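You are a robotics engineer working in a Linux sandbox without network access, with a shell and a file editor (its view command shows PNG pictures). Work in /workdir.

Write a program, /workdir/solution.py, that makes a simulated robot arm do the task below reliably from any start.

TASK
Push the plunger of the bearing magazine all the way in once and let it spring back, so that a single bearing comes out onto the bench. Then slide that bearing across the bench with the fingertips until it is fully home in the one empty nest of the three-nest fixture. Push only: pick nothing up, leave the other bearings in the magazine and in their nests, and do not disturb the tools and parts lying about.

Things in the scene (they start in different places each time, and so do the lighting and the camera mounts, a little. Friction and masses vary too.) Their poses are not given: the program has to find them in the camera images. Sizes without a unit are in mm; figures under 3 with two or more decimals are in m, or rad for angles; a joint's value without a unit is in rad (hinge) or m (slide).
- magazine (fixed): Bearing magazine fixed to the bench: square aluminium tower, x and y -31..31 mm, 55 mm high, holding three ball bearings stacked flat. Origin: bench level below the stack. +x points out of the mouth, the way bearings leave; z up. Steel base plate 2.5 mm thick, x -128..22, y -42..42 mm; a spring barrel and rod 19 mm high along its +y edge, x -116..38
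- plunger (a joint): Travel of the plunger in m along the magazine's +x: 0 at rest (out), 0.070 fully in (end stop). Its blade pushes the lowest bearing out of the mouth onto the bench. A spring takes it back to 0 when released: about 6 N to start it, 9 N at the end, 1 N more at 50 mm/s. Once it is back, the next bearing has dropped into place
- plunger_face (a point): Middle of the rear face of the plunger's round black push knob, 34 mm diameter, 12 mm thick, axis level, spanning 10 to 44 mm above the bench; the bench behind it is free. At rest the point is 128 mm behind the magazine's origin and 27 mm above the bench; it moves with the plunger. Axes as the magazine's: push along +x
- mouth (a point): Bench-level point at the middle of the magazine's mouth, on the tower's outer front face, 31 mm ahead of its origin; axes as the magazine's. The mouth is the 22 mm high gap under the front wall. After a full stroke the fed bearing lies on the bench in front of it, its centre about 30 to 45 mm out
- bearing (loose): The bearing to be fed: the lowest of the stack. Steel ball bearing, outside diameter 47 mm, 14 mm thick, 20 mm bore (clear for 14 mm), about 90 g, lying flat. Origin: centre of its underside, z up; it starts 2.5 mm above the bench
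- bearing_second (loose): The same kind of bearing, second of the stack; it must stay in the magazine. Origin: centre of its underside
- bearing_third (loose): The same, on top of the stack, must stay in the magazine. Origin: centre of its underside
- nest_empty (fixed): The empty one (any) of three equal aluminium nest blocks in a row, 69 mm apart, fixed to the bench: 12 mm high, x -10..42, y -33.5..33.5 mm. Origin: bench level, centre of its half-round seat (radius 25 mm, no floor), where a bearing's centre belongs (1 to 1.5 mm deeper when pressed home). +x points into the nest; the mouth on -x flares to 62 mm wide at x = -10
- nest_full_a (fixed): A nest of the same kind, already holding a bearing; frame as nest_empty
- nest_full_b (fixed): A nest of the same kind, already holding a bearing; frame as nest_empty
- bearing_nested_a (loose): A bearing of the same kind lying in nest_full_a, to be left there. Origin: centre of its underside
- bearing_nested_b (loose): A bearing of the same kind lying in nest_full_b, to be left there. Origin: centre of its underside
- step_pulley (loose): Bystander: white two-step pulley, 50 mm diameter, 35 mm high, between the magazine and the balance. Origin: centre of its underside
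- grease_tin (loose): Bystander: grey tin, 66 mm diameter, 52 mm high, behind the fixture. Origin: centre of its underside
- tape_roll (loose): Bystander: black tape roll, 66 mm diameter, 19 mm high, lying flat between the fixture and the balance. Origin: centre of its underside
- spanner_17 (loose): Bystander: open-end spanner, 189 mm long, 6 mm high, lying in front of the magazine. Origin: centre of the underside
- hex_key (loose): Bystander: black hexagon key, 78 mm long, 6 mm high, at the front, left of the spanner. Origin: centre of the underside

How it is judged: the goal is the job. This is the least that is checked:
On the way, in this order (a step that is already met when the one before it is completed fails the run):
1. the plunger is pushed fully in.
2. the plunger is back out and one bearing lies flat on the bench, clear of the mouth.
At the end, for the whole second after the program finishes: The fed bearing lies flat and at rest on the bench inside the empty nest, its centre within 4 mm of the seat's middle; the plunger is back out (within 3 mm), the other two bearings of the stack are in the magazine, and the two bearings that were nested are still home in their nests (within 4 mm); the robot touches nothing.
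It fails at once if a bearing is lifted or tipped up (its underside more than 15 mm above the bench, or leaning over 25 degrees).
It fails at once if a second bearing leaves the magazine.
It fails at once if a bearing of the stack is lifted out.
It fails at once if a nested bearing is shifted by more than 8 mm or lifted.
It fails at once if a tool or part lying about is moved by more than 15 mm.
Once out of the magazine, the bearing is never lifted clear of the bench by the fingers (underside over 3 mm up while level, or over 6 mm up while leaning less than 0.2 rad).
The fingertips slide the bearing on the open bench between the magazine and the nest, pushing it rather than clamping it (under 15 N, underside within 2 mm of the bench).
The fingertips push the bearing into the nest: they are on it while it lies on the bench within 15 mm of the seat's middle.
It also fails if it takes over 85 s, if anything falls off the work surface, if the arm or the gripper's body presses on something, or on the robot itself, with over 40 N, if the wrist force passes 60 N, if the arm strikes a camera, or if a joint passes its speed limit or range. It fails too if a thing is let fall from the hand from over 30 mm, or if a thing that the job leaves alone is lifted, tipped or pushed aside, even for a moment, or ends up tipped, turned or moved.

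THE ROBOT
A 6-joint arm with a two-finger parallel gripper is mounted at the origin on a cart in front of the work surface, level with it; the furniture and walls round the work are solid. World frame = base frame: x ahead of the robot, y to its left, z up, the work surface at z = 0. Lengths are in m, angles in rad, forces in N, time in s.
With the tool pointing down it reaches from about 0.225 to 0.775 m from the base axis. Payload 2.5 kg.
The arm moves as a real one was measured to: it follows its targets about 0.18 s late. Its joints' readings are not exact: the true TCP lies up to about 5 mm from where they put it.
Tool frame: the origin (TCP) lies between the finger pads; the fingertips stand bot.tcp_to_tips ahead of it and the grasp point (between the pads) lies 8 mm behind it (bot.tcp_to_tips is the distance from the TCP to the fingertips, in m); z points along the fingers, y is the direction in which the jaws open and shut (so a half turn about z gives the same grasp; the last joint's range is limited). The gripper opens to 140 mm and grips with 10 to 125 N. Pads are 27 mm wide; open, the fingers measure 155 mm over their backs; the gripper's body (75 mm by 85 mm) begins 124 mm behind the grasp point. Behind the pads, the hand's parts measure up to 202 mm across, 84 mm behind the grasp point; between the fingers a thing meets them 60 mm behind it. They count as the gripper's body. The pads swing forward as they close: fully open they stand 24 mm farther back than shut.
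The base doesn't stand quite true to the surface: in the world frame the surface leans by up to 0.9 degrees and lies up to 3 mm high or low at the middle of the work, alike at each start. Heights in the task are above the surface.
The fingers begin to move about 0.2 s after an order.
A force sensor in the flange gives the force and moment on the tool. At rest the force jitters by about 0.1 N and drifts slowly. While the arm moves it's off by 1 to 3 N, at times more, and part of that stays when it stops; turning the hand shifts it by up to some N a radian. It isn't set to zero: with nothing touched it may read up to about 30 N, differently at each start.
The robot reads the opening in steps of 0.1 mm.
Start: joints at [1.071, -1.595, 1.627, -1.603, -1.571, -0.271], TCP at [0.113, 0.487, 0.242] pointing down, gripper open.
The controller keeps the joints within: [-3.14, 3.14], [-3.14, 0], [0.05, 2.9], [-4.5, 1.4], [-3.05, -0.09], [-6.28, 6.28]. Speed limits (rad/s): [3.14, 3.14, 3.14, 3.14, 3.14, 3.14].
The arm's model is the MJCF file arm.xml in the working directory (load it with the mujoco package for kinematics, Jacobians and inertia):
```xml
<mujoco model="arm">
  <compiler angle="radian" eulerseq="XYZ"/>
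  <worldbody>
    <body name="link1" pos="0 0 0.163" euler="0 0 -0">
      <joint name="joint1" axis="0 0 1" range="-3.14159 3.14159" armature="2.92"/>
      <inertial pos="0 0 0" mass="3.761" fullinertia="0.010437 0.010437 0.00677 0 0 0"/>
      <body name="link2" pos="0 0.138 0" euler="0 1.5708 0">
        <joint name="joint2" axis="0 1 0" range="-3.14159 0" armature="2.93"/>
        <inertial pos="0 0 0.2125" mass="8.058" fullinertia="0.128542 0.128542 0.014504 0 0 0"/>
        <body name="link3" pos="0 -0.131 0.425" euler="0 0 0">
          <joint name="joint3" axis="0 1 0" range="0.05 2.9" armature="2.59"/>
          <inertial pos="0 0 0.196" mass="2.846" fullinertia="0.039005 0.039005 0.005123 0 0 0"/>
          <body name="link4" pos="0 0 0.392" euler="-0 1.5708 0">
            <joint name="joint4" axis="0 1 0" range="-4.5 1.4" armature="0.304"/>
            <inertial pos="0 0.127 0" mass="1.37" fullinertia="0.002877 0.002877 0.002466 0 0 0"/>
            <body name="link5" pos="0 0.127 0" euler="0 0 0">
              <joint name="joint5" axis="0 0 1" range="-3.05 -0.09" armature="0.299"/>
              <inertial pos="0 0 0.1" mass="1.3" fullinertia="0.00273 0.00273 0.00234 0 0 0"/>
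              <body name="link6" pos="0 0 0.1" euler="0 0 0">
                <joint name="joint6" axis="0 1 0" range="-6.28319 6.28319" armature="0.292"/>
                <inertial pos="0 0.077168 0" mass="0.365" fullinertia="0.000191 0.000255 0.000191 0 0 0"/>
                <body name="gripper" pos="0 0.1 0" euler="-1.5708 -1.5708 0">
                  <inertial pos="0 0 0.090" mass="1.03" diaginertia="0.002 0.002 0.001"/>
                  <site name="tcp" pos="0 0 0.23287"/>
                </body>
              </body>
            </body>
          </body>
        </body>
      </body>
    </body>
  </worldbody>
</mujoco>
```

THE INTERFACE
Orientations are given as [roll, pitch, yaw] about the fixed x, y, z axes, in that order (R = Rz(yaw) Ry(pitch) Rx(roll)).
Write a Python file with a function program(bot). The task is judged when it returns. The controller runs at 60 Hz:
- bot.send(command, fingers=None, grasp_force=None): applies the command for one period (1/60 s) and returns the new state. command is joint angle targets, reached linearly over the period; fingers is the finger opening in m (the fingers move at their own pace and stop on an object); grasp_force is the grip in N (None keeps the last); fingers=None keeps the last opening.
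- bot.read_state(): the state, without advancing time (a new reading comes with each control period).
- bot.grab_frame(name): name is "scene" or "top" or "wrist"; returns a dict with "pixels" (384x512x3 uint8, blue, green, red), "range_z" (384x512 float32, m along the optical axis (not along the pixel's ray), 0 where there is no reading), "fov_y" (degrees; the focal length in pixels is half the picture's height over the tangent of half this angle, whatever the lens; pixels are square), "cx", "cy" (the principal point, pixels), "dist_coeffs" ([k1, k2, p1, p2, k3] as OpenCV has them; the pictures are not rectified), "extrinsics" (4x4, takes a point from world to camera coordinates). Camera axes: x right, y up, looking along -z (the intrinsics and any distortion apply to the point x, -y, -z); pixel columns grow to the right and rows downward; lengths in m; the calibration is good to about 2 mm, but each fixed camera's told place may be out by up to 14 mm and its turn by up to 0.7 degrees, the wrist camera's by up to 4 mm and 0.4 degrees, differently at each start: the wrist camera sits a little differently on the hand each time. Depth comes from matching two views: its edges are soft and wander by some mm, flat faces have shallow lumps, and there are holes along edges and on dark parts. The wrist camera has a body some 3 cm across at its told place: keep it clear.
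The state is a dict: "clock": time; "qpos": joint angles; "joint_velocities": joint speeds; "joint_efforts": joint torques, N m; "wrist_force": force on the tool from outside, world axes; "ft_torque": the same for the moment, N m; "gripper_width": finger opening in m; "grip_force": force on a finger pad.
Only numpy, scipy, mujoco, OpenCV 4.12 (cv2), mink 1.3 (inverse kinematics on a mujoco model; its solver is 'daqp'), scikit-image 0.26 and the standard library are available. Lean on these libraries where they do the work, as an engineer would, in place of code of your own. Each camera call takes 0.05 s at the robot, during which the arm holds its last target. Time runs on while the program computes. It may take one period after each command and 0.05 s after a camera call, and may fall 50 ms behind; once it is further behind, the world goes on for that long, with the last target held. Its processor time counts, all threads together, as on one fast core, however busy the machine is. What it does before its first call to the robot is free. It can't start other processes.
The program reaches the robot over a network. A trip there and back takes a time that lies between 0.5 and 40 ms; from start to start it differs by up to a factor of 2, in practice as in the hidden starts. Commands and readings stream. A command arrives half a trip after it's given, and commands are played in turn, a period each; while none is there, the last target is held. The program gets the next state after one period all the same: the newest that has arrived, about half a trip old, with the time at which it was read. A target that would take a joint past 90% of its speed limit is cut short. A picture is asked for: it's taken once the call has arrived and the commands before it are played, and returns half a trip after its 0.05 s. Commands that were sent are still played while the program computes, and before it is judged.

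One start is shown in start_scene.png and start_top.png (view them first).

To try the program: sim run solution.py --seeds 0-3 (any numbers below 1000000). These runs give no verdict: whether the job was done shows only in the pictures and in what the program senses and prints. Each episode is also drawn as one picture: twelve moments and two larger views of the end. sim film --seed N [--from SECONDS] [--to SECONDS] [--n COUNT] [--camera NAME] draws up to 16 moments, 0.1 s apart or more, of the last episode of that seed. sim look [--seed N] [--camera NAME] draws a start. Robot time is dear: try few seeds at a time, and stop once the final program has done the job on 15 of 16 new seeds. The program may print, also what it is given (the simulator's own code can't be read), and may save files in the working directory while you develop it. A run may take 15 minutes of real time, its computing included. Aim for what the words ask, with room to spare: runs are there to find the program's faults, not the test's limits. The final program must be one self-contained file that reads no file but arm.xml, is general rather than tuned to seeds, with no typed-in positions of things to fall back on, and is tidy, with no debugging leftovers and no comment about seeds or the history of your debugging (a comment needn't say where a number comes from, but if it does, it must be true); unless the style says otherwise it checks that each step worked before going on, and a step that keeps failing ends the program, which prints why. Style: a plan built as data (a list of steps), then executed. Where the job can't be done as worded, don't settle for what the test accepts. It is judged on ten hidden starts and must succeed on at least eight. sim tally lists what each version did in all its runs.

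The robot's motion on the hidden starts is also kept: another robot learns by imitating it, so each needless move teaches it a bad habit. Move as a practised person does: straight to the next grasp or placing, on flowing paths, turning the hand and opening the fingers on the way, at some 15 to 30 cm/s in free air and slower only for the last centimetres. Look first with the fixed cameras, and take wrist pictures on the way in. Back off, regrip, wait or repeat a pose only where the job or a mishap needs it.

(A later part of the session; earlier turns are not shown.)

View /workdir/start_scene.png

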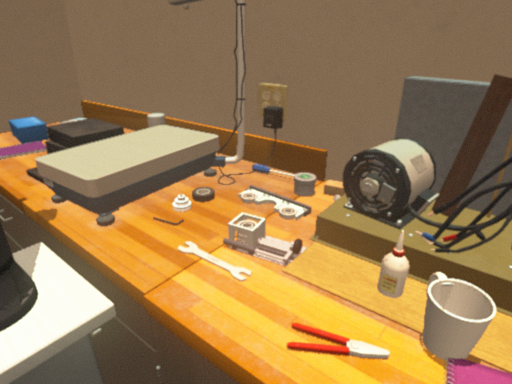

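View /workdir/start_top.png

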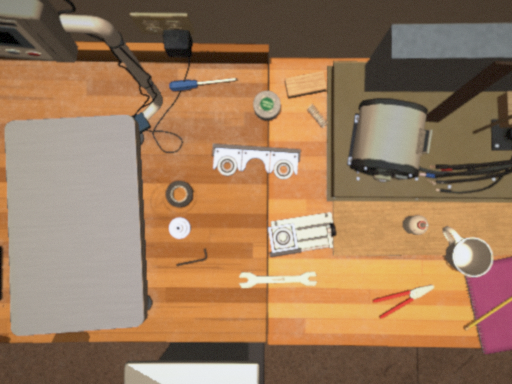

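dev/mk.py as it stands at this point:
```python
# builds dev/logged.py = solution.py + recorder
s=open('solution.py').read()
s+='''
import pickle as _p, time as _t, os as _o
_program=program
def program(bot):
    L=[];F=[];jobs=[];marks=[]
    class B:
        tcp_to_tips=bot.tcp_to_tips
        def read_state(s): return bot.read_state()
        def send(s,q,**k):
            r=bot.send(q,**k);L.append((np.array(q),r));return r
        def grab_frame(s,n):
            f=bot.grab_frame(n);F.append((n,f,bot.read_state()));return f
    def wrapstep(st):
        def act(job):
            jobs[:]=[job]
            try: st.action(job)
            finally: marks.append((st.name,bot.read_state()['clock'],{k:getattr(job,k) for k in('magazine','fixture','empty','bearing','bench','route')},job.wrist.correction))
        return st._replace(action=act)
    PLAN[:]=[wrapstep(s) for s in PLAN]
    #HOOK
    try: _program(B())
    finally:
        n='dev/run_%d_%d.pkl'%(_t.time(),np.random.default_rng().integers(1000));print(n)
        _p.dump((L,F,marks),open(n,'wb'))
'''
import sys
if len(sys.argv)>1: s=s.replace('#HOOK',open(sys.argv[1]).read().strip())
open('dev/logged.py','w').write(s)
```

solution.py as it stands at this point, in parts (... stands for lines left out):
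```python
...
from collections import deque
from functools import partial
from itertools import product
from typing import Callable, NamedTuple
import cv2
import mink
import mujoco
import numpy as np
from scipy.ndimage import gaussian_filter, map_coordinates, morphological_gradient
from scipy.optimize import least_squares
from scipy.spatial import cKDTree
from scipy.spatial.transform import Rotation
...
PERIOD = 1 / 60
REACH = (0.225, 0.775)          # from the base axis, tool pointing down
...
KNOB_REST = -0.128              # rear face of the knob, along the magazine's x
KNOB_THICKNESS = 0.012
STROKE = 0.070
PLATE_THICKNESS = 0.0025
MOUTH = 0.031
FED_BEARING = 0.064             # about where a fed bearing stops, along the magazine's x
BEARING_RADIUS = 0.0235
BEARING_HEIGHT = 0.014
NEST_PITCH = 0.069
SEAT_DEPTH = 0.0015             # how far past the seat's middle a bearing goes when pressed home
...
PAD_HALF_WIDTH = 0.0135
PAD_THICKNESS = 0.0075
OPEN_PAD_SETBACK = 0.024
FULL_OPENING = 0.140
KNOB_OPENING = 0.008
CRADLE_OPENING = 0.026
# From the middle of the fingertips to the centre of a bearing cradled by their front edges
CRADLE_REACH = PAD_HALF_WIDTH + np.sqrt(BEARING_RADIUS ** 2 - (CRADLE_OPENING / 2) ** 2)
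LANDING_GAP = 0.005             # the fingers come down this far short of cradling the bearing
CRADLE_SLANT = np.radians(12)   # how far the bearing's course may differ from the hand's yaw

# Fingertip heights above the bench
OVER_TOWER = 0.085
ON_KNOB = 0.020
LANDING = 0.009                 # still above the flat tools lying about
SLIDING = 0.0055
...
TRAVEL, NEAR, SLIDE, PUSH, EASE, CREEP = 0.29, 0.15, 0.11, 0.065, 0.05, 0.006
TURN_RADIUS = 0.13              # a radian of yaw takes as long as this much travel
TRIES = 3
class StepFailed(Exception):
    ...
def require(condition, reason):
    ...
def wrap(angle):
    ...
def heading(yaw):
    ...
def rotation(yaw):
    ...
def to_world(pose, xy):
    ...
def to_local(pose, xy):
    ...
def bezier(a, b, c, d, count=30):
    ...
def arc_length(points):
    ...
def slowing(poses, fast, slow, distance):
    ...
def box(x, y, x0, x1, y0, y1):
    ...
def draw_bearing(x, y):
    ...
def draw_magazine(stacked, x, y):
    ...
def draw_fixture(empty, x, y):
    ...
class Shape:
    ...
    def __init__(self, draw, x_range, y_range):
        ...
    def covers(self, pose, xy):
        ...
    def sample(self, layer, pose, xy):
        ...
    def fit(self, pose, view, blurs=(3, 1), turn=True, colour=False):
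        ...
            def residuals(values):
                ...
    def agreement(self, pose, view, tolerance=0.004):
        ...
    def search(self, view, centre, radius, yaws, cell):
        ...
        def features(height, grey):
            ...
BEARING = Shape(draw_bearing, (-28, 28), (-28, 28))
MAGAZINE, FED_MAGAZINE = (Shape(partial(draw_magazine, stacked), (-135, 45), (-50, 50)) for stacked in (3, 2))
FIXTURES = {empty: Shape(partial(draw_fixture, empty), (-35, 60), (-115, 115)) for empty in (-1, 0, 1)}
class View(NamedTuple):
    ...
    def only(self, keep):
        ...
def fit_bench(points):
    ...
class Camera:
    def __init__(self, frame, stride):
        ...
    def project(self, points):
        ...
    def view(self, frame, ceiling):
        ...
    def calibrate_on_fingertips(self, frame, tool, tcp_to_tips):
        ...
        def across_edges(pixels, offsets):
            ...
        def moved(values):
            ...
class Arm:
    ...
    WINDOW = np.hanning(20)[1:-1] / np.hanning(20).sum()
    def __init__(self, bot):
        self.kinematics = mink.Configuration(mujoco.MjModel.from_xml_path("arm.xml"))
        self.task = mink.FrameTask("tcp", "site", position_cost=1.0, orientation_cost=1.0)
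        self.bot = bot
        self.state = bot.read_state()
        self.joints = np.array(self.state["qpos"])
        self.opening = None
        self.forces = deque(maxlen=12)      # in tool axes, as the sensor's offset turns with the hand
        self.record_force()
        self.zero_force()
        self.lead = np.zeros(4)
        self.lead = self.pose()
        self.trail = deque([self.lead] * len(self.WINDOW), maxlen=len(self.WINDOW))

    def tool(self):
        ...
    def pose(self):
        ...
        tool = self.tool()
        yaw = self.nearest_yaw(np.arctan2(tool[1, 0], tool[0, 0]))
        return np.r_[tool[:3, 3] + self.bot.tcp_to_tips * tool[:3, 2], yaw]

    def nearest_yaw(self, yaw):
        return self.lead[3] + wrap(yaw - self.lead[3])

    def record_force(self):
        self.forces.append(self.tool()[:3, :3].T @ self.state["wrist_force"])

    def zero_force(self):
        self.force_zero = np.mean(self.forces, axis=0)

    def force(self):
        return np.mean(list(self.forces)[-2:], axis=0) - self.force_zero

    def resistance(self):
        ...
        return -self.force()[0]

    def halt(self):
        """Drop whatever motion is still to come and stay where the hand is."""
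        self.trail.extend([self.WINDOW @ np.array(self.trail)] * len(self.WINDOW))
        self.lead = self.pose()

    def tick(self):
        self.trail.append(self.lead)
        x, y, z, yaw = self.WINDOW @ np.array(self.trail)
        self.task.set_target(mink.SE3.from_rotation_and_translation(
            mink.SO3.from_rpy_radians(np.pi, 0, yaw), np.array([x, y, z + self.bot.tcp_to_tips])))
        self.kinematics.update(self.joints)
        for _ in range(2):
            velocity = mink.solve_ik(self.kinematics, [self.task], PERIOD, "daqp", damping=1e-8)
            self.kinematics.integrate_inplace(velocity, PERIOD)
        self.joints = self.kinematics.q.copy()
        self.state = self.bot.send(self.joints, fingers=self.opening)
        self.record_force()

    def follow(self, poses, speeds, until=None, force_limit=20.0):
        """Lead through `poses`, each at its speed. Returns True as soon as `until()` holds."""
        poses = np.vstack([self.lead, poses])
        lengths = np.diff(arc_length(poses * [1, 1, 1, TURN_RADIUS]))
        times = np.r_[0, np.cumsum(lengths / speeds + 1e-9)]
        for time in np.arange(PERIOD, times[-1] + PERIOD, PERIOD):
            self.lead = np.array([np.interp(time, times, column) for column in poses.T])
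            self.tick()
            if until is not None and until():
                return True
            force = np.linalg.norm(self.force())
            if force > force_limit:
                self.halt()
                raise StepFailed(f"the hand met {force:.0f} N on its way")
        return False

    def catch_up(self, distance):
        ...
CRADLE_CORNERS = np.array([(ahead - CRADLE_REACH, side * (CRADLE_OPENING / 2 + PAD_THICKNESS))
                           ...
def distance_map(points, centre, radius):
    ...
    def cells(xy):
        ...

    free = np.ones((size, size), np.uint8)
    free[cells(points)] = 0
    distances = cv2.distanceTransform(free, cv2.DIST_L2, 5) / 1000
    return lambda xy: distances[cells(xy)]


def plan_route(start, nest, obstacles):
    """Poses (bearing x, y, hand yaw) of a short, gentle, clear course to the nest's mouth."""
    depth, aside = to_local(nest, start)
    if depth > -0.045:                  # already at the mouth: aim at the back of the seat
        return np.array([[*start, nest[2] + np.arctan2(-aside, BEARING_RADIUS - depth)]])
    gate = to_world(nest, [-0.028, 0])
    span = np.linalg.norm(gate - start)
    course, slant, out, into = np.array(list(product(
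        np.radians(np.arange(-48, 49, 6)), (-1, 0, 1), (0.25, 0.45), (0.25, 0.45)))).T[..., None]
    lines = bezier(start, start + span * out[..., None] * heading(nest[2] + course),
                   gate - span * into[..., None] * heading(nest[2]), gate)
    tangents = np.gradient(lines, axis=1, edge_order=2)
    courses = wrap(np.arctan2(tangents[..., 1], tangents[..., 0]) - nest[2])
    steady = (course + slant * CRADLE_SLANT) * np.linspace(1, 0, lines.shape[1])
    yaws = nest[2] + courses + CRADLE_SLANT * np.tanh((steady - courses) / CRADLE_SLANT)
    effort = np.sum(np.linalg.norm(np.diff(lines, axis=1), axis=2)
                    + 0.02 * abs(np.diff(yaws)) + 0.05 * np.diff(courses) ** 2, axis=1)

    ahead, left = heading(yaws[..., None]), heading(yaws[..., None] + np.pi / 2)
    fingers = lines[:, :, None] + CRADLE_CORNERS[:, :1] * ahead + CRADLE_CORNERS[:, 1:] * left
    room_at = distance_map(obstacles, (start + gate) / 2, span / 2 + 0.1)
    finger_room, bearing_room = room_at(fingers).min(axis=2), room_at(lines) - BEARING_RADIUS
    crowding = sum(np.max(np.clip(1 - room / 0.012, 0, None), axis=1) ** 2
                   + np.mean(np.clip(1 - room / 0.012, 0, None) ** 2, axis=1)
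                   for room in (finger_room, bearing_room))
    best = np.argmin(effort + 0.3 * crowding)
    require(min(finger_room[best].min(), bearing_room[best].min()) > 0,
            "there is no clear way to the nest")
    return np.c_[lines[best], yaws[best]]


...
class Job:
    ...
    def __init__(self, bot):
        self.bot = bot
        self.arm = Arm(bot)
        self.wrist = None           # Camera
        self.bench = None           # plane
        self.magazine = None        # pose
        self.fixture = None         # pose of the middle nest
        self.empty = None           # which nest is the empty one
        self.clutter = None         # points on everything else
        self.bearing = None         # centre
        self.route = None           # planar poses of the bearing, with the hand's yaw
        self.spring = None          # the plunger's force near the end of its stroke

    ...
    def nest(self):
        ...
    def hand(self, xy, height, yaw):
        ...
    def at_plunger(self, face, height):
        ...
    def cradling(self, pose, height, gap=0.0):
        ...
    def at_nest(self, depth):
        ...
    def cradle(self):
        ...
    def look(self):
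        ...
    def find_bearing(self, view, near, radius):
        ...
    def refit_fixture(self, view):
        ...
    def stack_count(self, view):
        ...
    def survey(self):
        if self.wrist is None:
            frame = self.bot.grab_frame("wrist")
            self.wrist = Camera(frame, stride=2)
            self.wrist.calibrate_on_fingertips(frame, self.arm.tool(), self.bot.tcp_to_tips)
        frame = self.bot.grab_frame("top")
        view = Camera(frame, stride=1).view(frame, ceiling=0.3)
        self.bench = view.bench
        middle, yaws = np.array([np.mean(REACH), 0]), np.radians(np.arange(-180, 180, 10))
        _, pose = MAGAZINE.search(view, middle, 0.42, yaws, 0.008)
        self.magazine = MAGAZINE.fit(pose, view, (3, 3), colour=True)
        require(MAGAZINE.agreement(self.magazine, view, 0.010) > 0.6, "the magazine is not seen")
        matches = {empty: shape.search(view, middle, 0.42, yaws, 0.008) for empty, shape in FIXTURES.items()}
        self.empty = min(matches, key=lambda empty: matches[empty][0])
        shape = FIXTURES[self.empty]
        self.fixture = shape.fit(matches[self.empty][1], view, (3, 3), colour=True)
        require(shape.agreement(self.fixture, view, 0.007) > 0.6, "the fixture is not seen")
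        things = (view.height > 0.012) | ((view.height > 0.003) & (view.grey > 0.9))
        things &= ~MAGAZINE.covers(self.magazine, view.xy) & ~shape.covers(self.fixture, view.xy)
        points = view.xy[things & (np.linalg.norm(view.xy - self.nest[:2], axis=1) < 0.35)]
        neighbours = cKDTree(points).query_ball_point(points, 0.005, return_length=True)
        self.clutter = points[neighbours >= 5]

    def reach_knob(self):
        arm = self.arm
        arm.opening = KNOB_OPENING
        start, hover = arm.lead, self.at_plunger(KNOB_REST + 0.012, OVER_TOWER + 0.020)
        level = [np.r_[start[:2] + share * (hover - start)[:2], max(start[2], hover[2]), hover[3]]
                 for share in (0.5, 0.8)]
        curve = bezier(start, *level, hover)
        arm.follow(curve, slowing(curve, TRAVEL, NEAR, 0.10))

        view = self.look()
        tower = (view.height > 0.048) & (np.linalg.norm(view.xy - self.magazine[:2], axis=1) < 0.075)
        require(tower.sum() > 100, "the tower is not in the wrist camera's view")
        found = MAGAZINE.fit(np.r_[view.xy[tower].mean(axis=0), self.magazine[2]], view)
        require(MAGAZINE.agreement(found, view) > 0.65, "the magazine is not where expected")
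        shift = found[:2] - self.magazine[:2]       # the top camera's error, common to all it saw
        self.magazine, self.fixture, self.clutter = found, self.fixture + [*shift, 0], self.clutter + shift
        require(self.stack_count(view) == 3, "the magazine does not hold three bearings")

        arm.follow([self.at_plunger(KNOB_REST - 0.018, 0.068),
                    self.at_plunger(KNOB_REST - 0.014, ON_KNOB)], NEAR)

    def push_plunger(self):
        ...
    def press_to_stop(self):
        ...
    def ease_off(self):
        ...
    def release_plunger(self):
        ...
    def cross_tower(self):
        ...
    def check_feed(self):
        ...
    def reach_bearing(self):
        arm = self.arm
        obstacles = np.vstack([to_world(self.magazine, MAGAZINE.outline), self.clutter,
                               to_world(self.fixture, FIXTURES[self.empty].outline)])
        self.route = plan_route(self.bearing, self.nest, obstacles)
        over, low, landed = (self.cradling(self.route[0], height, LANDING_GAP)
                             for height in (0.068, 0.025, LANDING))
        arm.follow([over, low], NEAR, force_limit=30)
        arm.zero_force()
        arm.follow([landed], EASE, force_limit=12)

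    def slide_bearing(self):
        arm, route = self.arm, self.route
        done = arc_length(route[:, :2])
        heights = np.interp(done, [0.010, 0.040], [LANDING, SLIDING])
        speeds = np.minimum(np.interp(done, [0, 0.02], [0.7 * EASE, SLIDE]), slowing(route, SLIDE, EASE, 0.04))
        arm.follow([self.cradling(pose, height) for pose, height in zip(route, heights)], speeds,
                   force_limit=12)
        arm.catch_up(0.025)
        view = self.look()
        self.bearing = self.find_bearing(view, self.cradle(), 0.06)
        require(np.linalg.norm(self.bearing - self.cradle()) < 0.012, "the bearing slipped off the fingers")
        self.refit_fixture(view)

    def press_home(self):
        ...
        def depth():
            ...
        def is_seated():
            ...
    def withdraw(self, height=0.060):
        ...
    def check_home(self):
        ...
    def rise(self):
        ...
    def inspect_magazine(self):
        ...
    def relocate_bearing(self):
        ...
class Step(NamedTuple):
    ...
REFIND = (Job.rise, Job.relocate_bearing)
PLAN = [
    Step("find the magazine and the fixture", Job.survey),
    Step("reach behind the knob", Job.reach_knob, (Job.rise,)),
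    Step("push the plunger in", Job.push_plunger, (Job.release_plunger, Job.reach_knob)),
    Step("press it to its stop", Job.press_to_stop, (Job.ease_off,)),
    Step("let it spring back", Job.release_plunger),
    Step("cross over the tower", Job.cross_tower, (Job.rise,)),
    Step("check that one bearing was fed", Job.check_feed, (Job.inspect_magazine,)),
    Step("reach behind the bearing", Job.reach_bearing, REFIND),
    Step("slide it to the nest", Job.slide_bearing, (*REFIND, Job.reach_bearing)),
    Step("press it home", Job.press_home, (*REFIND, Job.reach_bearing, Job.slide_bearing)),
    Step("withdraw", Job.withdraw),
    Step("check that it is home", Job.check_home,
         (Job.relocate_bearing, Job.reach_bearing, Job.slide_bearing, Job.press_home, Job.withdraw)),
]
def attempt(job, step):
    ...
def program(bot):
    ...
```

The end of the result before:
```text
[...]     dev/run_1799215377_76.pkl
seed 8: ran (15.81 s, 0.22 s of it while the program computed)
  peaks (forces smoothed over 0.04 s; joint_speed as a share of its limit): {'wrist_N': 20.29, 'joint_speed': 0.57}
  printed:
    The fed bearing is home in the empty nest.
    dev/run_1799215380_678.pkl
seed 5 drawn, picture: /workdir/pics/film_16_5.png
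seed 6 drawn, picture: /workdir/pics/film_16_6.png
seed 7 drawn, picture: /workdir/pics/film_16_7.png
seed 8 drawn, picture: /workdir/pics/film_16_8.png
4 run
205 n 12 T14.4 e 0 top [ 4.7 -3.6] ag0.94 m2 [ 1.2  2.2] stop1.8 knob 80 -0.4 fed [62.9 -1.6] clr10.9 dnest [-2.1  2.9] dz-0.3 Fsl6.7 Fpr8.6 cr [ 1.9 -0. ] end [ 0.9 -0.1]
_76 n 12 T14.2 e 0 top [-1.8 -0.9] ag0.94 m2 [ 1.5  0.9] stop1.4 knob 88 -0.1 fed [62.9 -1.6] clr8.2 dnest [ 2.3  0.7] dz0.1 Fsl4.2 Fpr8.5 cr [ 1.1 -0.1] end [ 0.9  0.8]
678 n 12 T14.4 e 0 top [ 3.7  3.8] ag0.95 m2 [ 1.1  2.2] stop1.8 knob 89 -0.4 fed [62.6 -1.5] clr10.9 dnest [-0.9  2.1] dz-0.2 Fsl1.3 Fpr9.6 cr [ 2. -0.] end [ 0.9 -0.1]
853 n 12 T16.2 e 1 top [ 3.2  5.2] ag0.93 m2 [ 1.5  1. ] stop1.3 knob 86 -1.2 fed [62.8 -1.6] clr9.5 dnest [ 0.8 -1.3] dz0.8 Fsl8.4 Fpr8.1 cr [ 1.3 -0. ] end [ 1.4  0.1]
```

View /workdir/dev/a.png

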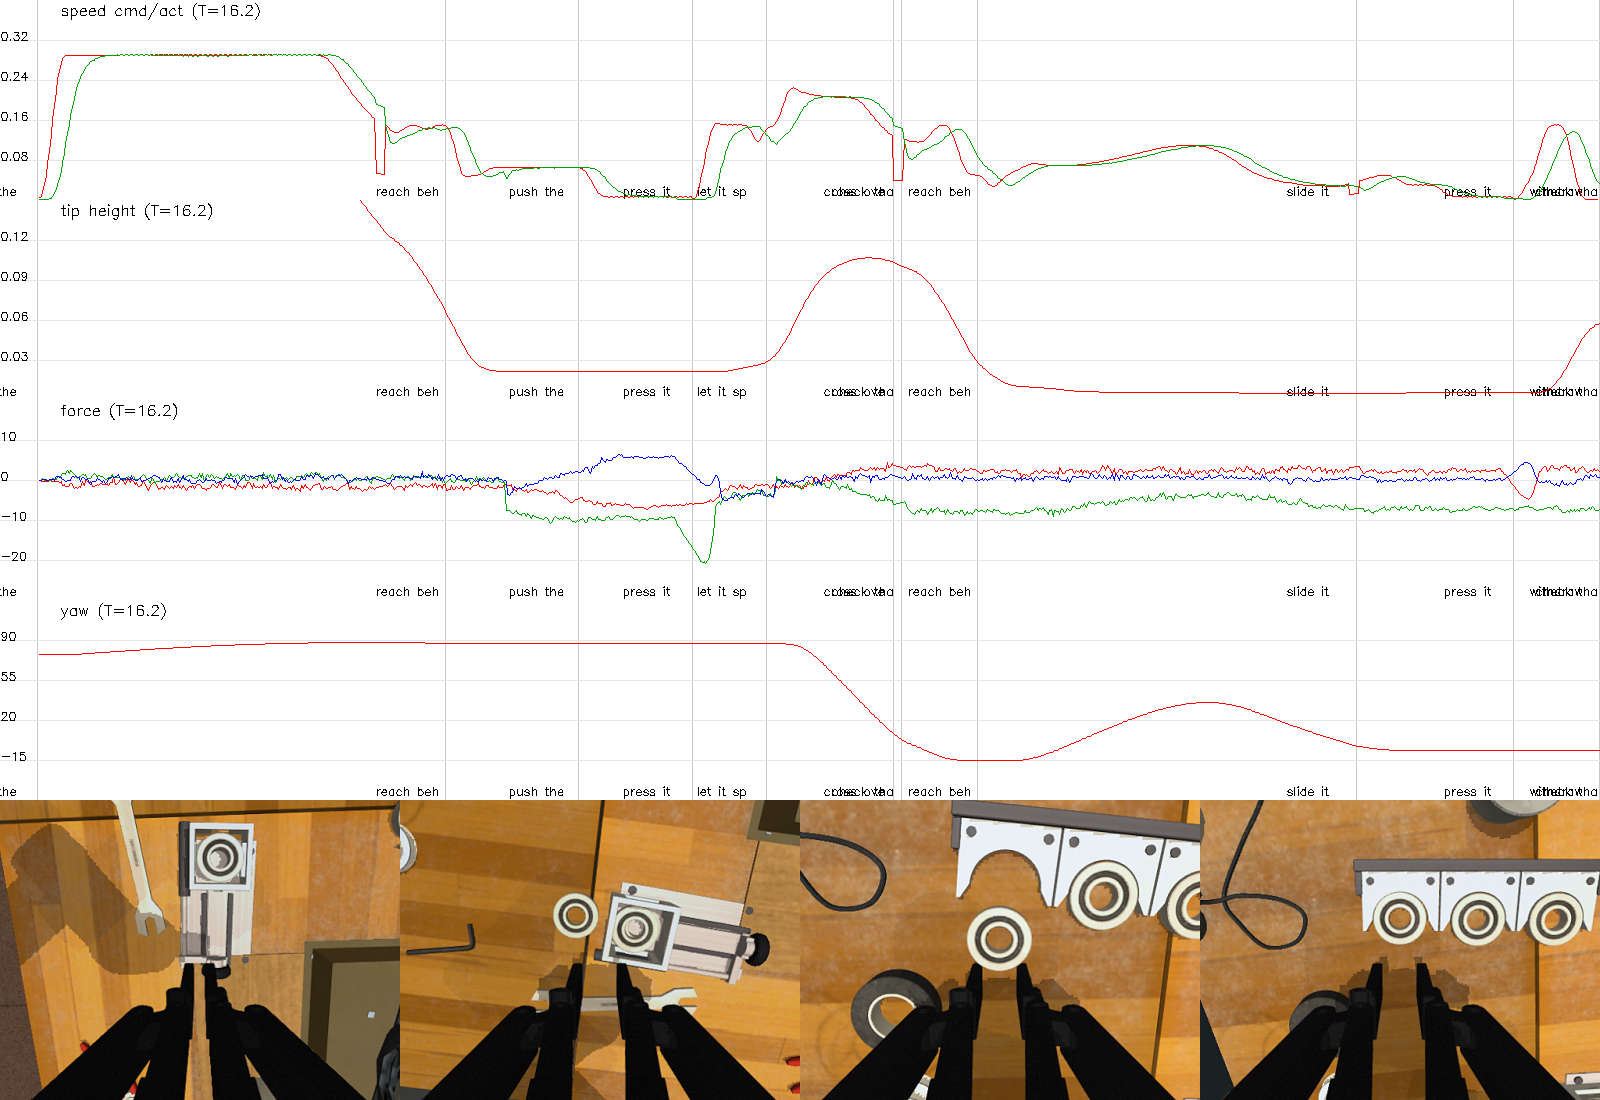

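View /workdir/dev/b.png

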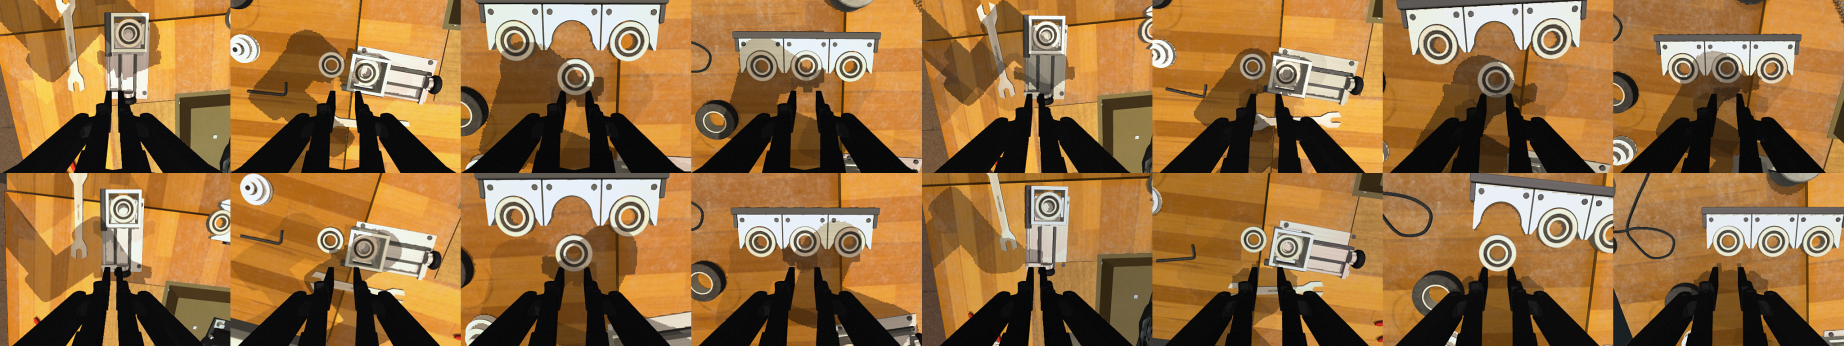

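```bash
cd /workdir; python - <<'E'
s=open('solution.py').read()
def rep(a,b):
    global s
    assert s.count(a)==1,a
    s=s.replace(a,b)
rep('''deque(maxlen=12)      # in tool axes, as the sensor's offset turns with the hand
        self.record_force()
''','''deque([self.tool()[:3, :3].T @ self.state["wrist_force"]], maxlen=12)   # tool axes
''')
rep('''    def record_force(self):
        self.forces.append(self.tool()[:3, :3].T @ self.state["wrist_force"])

''','')
rep('''        self.state = self.bot.send(self.joints, fingers=self.opening)
        self.record_force()
''','''        before = self.pose()[3]
        self.state = self.bot.send(self.joints, fingers=self.opening)
        self.forces.append(self.tool()[:3, :3].T @ self.state["wrist_force"])
        drift = FORCE_DRIFT * abs(self.pose()[3] - before)
        self.force_zero += np.clip(self.force(), -drift, drift)
''')
rep("CRADLE_SLANT = np","FORCE_DRIFT = 20.0              # how much of a force change is put down to a radian of turning\nCRADLE_SLANT = np")
open('solution.py','w').write(s)
E
cat > dev/hook.txt <<'E'
    def once(i,before=None,after=None):
        st=PLAN[i];done=[]
        def act(job):
            first=not done;done.append(1)
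            if first and before: before(job)
            st.action(job)
            if first and after: after(job)
        PLAN[i]=st._replace(action=act)
    def fail(job): raise StepFailed('injected')
    def miss(job): job.bearing=to_world(job.magazine,to_local(job.magazine,job.bearing)+[.034,0])
    def short(job): job.fixture=job.fixture+[0,.009,0]
    once(3,after=fail);once(6,after=fail);once(7,before=miss);once(9,before=short);once(11,after=fail)
E
python dev/mk.py dev/hook.txt; sim run dev/logged.py --seeds 9;python dev/show.py
```

View /workdir/dev/a.png

```text
seed 9: stopped at 14.37 s: the force at the wrist passed 60 N (14.37 s, 0.29 s of it while the program computed)
  peaks (forces smoothed over 0.04 s; joint_speed as a share of its limit): {'wrist_N': 63.56, 'joint_speed': 0.56}
  printed:
    Try 1 to press it to its stop failed: injected.
    Try 1 to check that one bearing was fed failed: injected.
    Try 1 to slide it to the nest failed: the hand met 23 N on its way.
    Try 2 to slide it to the nest failed: the hand met 51 N on its way.
    Try 3 to slide it to the nest failed: the hand met 63 N on its way.
    Giving up: could not slide it to the nest.
    dev/run_1799215468_144.pkl
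seed 9 drawn, picture: /workdir/pics/film_17_9.png
1 run
find the magazine and the fixture 0.41 mag [ 471.  -226.3 1675.9] nest [ 668.2 -179.4  -51.3]
reach behind the knob  4.61 mag [ 460.8 -234.5 1671.6] nest [ 658.  -187.6  -51.3]
push the plunger in    5.96 mag [ 460.8 -234.5 1671.6] nest [ 658.  -187.6  -51.3]
press it to its stop   6.84 mag [ 460.8 -234.5 1671.6] nest [ 658.  -187.6  -51.3]
press it to its stop   8.74 mag [ 460.8 -234.5 1671.6] nest [ 658.  -187.6  -51.3]
let it spring back     9.47 mag [ 460.8 -234.5 1671.6] nest [ 658.  -187.6  -51.3]
cross over the tower   10.76 mag [ 460.8 -234.5 1671.6] nest [ 658.  -187.6  -51.3] b/mag [64.  0.] b/nest [-204.2    6.3]
check that one bearing was fed 10.82 mag [ 459.6 -234.9 1681.8] nest [ 658.  -187.6  -51.3] b/mag [62.7 -2. ] b/nest [-203.8    4.7]
check that one bearing was fed 11.94 mag [ 460.7 -235.7 1675.9] nest [ 658.  -187.6  -51.3] b/mag [63.2 -1. ] b/nest [-203.4    4.4]
reach behind the bearing 13.49 mag [ 460.7 -235.7 1675.9] nest [ 658.  -187.6  -51.3] b/mag [97.2 -1. ] b/nest [-208.7   38. ]
slide it to the nest   14.29 mag [ 460.7 -235.7 1675.9] nest [ 658.  -187.6  -51.3] b/mag [97.2 -1. ] b/nest [-208.7   38. ]
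```

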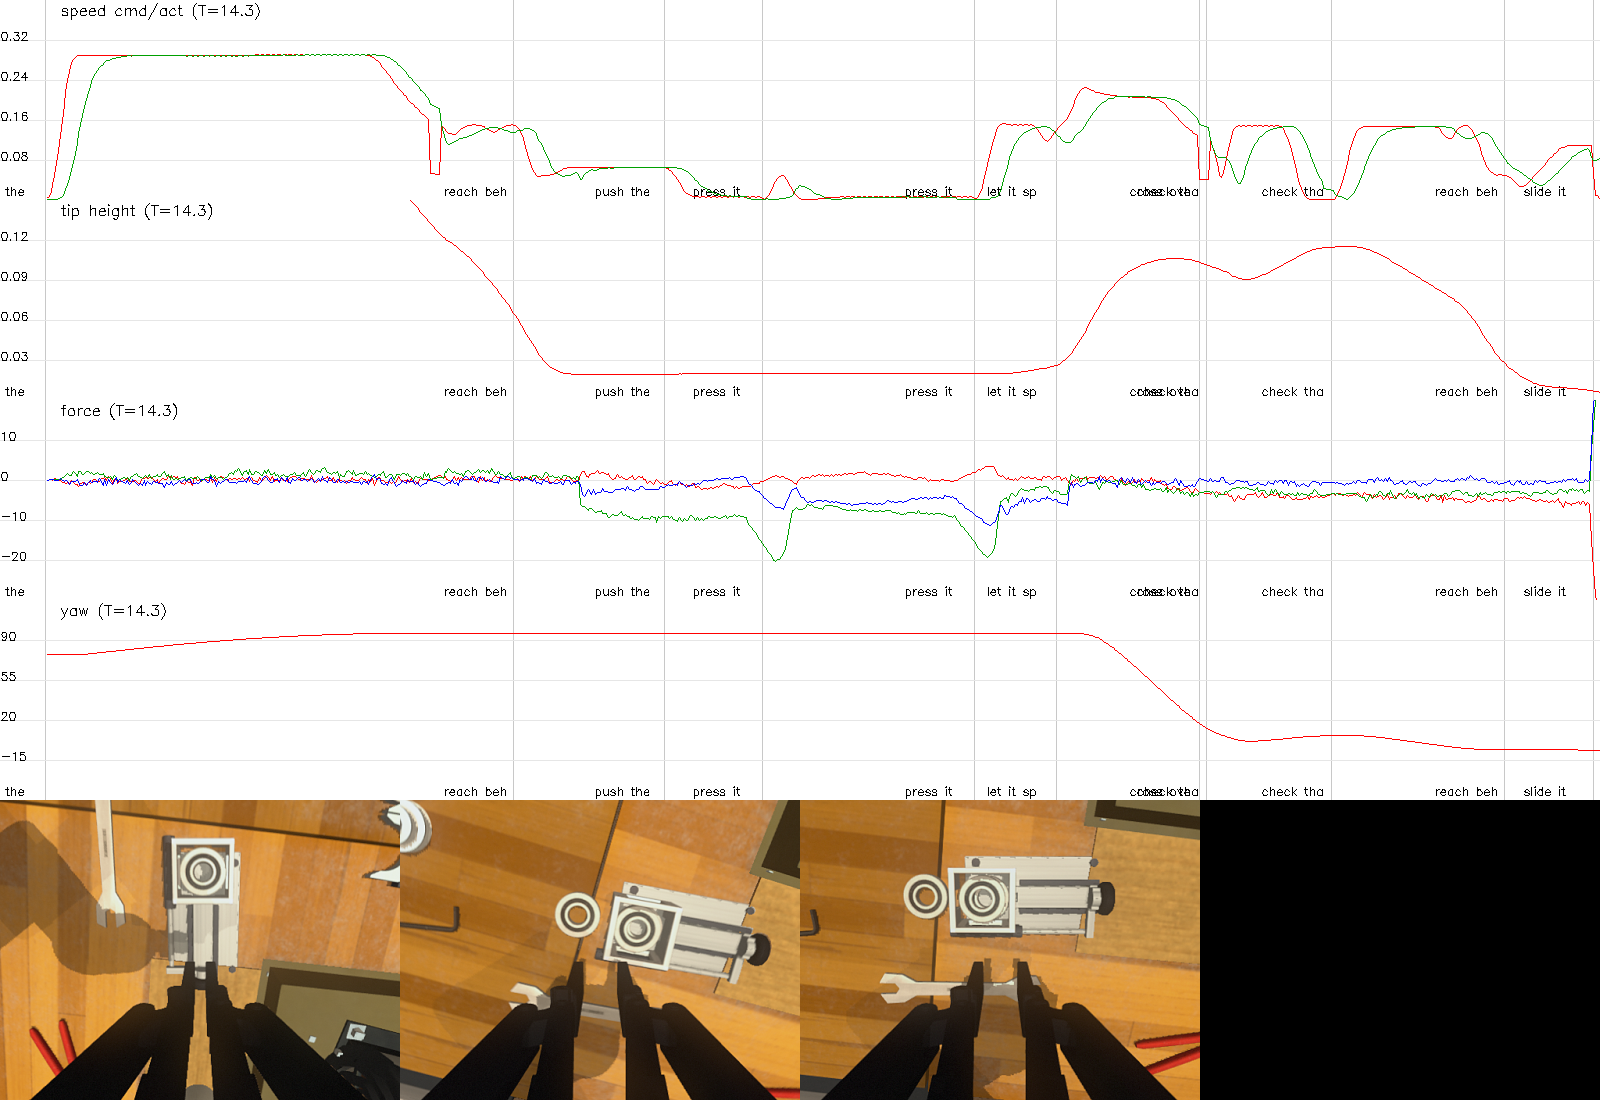

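```bash
cd /workdir; python - <<'E'
s=open('solution.py').read()
def rep(a,b):
    global s
    assert s.count(a)==1,a
    s=s.replace(a,b)
rep('''    def tick(self):''','''    def recoil(self):
        """After a knock, turn the target back at once: the hand itself stops late."""
        pose = self.pose()
        self.lead = pose - 0.7 * (self.WINDOW @ np.array(self.trail) - pose)
        self.trail.extend([self.lead] * len(self.WINDOW))
        for _ in self.WINDOW:
            self.tick()

    def tick(self):''')
rep("                self.halt()\n                raise","                self.recoil()\n                raise")
rep("speeds,\n                   force_limit=12)","speeds,\n                   force_limit=8)")
open('solution.py','w').write(s)
E
sed -i 's/once(3,after=fail);once(6,after=fail);//' dev/hook.txt
python dev/mk.py dev/hook.txt; sim run dev/logged.py --seeds 9;python dev/show.py
```

View /workdir/dev/a.png

```text
seed 9: ran (14.39 s, 0.29 s of it while the program computed)
  peaks (forces smoothed over 0.04 s; joint_speed as a share of its limit): {'wrist_N': 59.65, 'joint_speed': 0.56}
  printed:
    Try 1 to slide it to the nest failed: the hand met 19 N on its way.
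    Try 2 to slide it to the nest failed: there is no clear way to the nest.
    Try 3 to slide it to the nest failed: there is no clear way to the nest.
    Giving up: could not slide it to the nest.
    dev/run_1799215535_426.pkl
seed 9 drawn, picture: /workdir/pics/film_18_9.png
1 run
find the magazine and the fixture 0.41 mag [ 471.  -226.3 1675.9] nest [ 668.2 -179.4  -51.3]
reach behind the knob  4.61 mag [ 460.8 -234.5 1671.6] nest [ 658.  -187.6  -51.3]
push the plunger in    5.96 mag [ 460.8 -234.5 1671.6] nest [ 658.  -187.6  -51.3]
press it to its stop   6.84 mag [ 460.8 -234.5 1671.6] nest [ 658.  -187.6  -51.3]
let it spring back     7.58 mag [ 460.8 -234.5 1671.6] nest [ 658.  -187.6  -51.3]
cross over the tower   8.86 mag [ 460.8 -234.5 1671.6] nest [ 658.  -187.6  -51.3] b/mag [64.  0.] b/nest [-204.2    6.3]
check that one bearing was fed 8.93 mag [ 460.  -234.8 1675.4] nest [ 658.  -187.6  -51.3] b/mag [62.6 -1.2] b/nest [-203.8    4.7]
reach behind the bearing 9.82 mag [ 460.  -234.8 1675.4] nest [ 658.  -187.6  -51.3] b/mag [96.6 -1.2] b/nest [-209.1   38.3]
slide it to the nest   10.93 mag [ 460.  -234.8 1675.4] nest [ 658.  -187.6  -51.3] b/mag [96.6 -1.2] b/nest [-209.1   38.3]
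```

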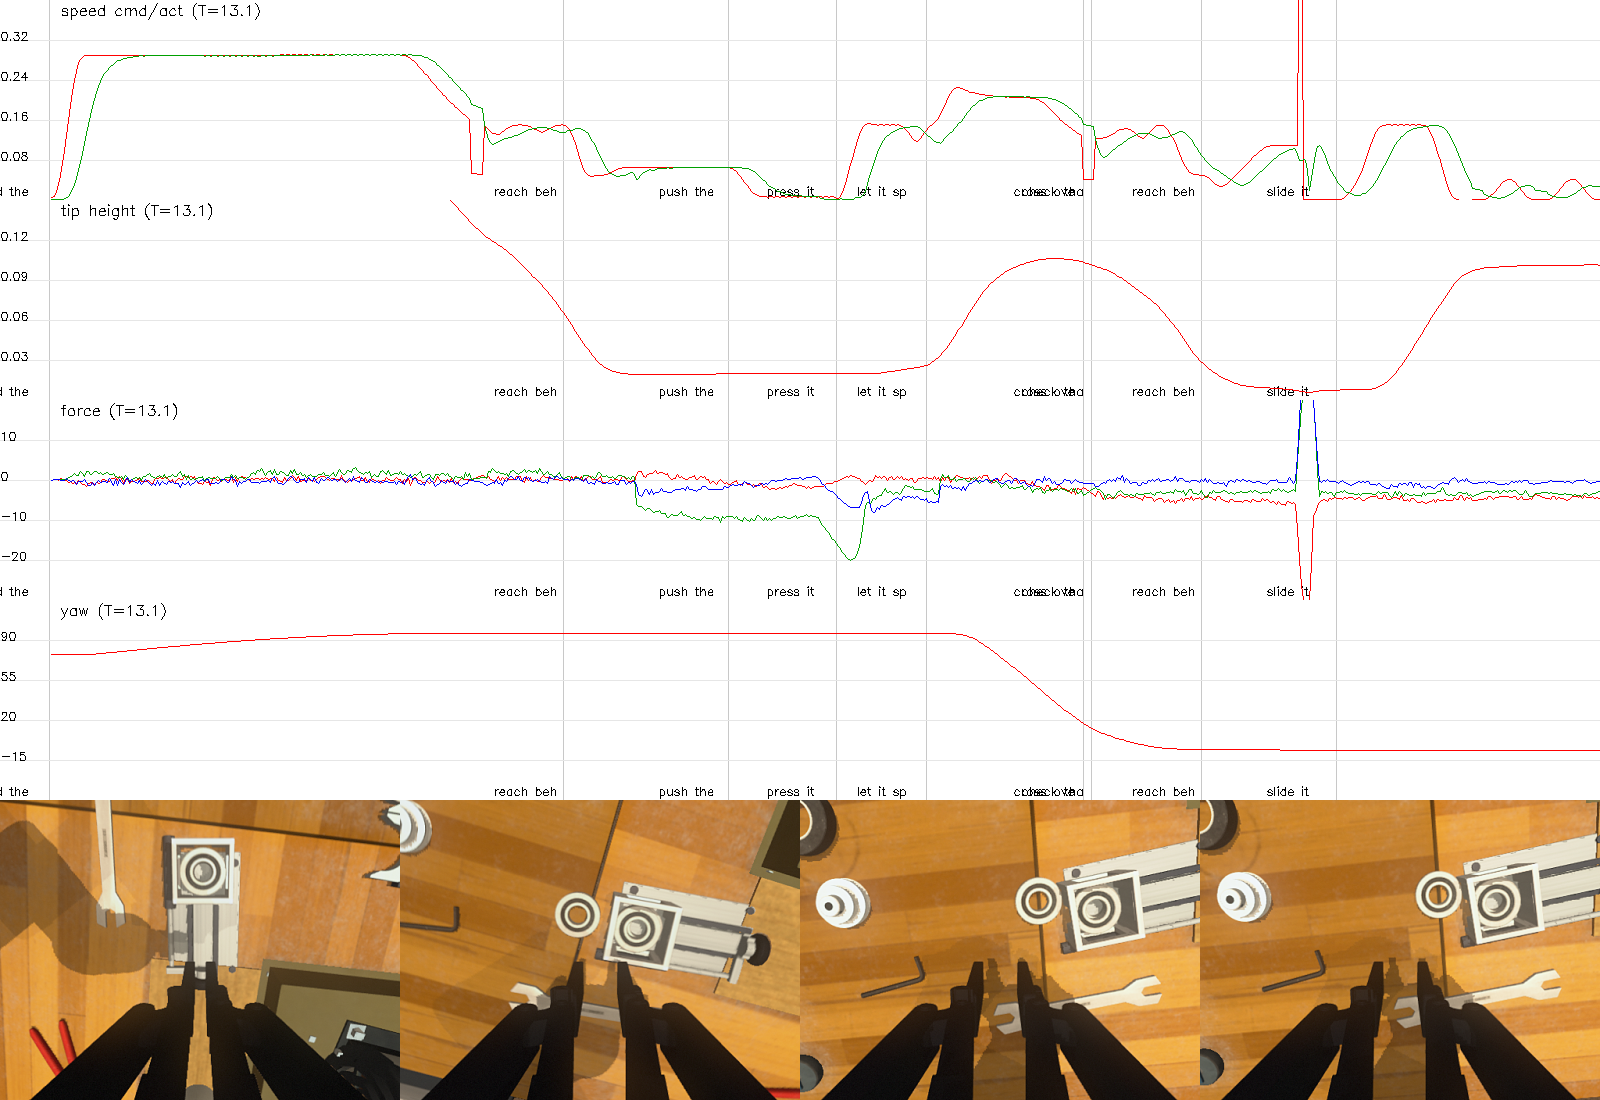

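```bash
cd /workdir; python - <<'E'
s=open('solution.py').read()
def rep(a,b):
    global s
    assert s.count(a)==1,a
    s=s.replace(a,b)
rep('''def plan_route(start, nest, obstacles):
    """Poses (bearing x, y, hand yaw) of a short, gentle, clear course to the nest's mouth."""''','''def plan_route(start, nest, obstacles, flat):
    """Poses (bearing x, y, hand yaw) of a short, gentle, clear course to the nest's mouth.

    `obstacles` are points on things that bar the way. `flat` are points on tools that bar
    the bearing's way, but that the fingers may land over.
    """''')
rep('''    room_at = distance_map(obstacles, (start + gate) / 2, span / 2 + 0.1)
''','''    region = (start + gate) / 2, span / 2 + 0.1
    room_at = distance_map(np.vstack([obstacles, flat]), *region)
''')
rep('''    require(min(finger_room[best].min(), bearing_room[best].min()) > 0,
            "there is no clear way to the nest")
''','''    require(distance_map(obstacles, *region)(fingers[best]).min() > 0.0015, "there is no room for the fingers")
    require(bearing_room[best].min() > min(0, bearing_room[best, 0] - 0.0015), "there is no clear way to the nest")
''')
rep("        self.clutter = None         # points on everything else\n","        self.clutter = None         # View of everything else\n")
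rep('''        points = view.xy[things & (np.linalg.norm(view.xy - self.nest[:2], axis=1) < 0.35)]
        neighbours = cKDTree(points).query_ball_point(points, 0.005, return_length=True)
        self.clutter = points[neighbours >= 5]
''','''        near = view.only(things & (np.linalg.norm(view.xy - self.nest[:2], axis=1) < 0.35))
        neighbours = cKDTree(near.xy).query_ball_point(near.xy, 0.005, return_length=True)
        self.clutter = near.only(neighbours >= 5)
''')
rep("        self.magazine, self.fixture, self.clutter = found, self.fixture + [*shift, 0], self.clutter + shift\n","        self.magazine, self.fixture = found, self.fixture + [*shift, 0]\n        self.clutter = self.clutter._replace(xy=self.clutter.xy + shift)\n")
rep('''        obstacles = np.vstack([to_world(self.magazine, MAGAZINE.outline), self.clutter,''','''        tall = self.clutter.height > 0.014
        obstacles = np.vstack([to_world(self.magazine, MAGAZINE.outline), self.clutter.xy[tall],''')
rep("self.nest, obstacles)","self.nest, obstacles, self.clutter.xy[~tall])")
rep("np.interp(done, [0, 0.02], [0.7 * EASE, SLIDE])","np.interp(done, [0, 0.05], [0.8 * EASE, SLIDE])")
open('solution.py','w').write(s)
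E
python dev/mk.py dev/hook.txt; sim run dev/logged.py --seeds 9;python dev/show.py
```

View /workdir/dev/a.png

```text
seed 9: ran (14.49 s, 0.29 s of it while the program computed)
  peaks (forces smoothed over 0.04 s; joint_speed as a share of its limit): {'wrist_N': 48.67, 'joint_speed': 0.56}
  printed:
    Try 1 to slide it to the nest failed: the hand met 13 N on its way.
    Try 2 to slide it to the nest failed: there is no room for the fingers.
    Try 3 to slide it to the nest failed: there is no room for the fingers.
    Giving up: could not slide it to the nest.
    dev/run_1799215607_873.pkl
seed 9 drawn, picture: /workdir/pics/film_19_9.png
1 run
find the magazine and the fixture 0.41 mag [ 471.  -226.3 1675.9] nest [ 668.2 -179.4  -51.3]
reach behind the knob  4.61 mag [ 460.8 -234.5 1671.6] nest [ 658.  -187.6  -51.3]
push the plunger in    5.96 mag [ 460.8 -234.5 1671.6] nest [ 658.  -187.6  -51.3]
press it to its stop   6.84 mag [ 460.8 -234.5 1671.6] nest [ 658.  -187.6  -51.3]
let it spring back     7.58 mag [ 460.8 -234.5 1671.6] nest [ 658.  -187.6  -51.3]
cross over the tower   8.86 mag [ 460.8 -234.5 1671.6] nest [ 658.  -187.6  -51.3] b/mag [64.  0.] b/nest [-204.2    6.3]
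check that one bearing was fed 8.93 mag [ 460.  -234.8 1675.4] nest [ 658.  -187.6  -51.3] b/mag [62.6 -1.2] b/nest [-203.8    4.7]
reach behind the bearing 9.82 mag [ 460.  -234.8 1675.4] nest [ 658.  -187.6  -51.3] b/mag [96.6 -1.2] b/nest [-209.1   38.3]
slide it to the nest   11.03 mag [ 460.  -234.8 1675.4] nest [ 658.  -187.6  -51.3] b/mag [96.6 -1.2] b/nest [-209.1   38.3]
```

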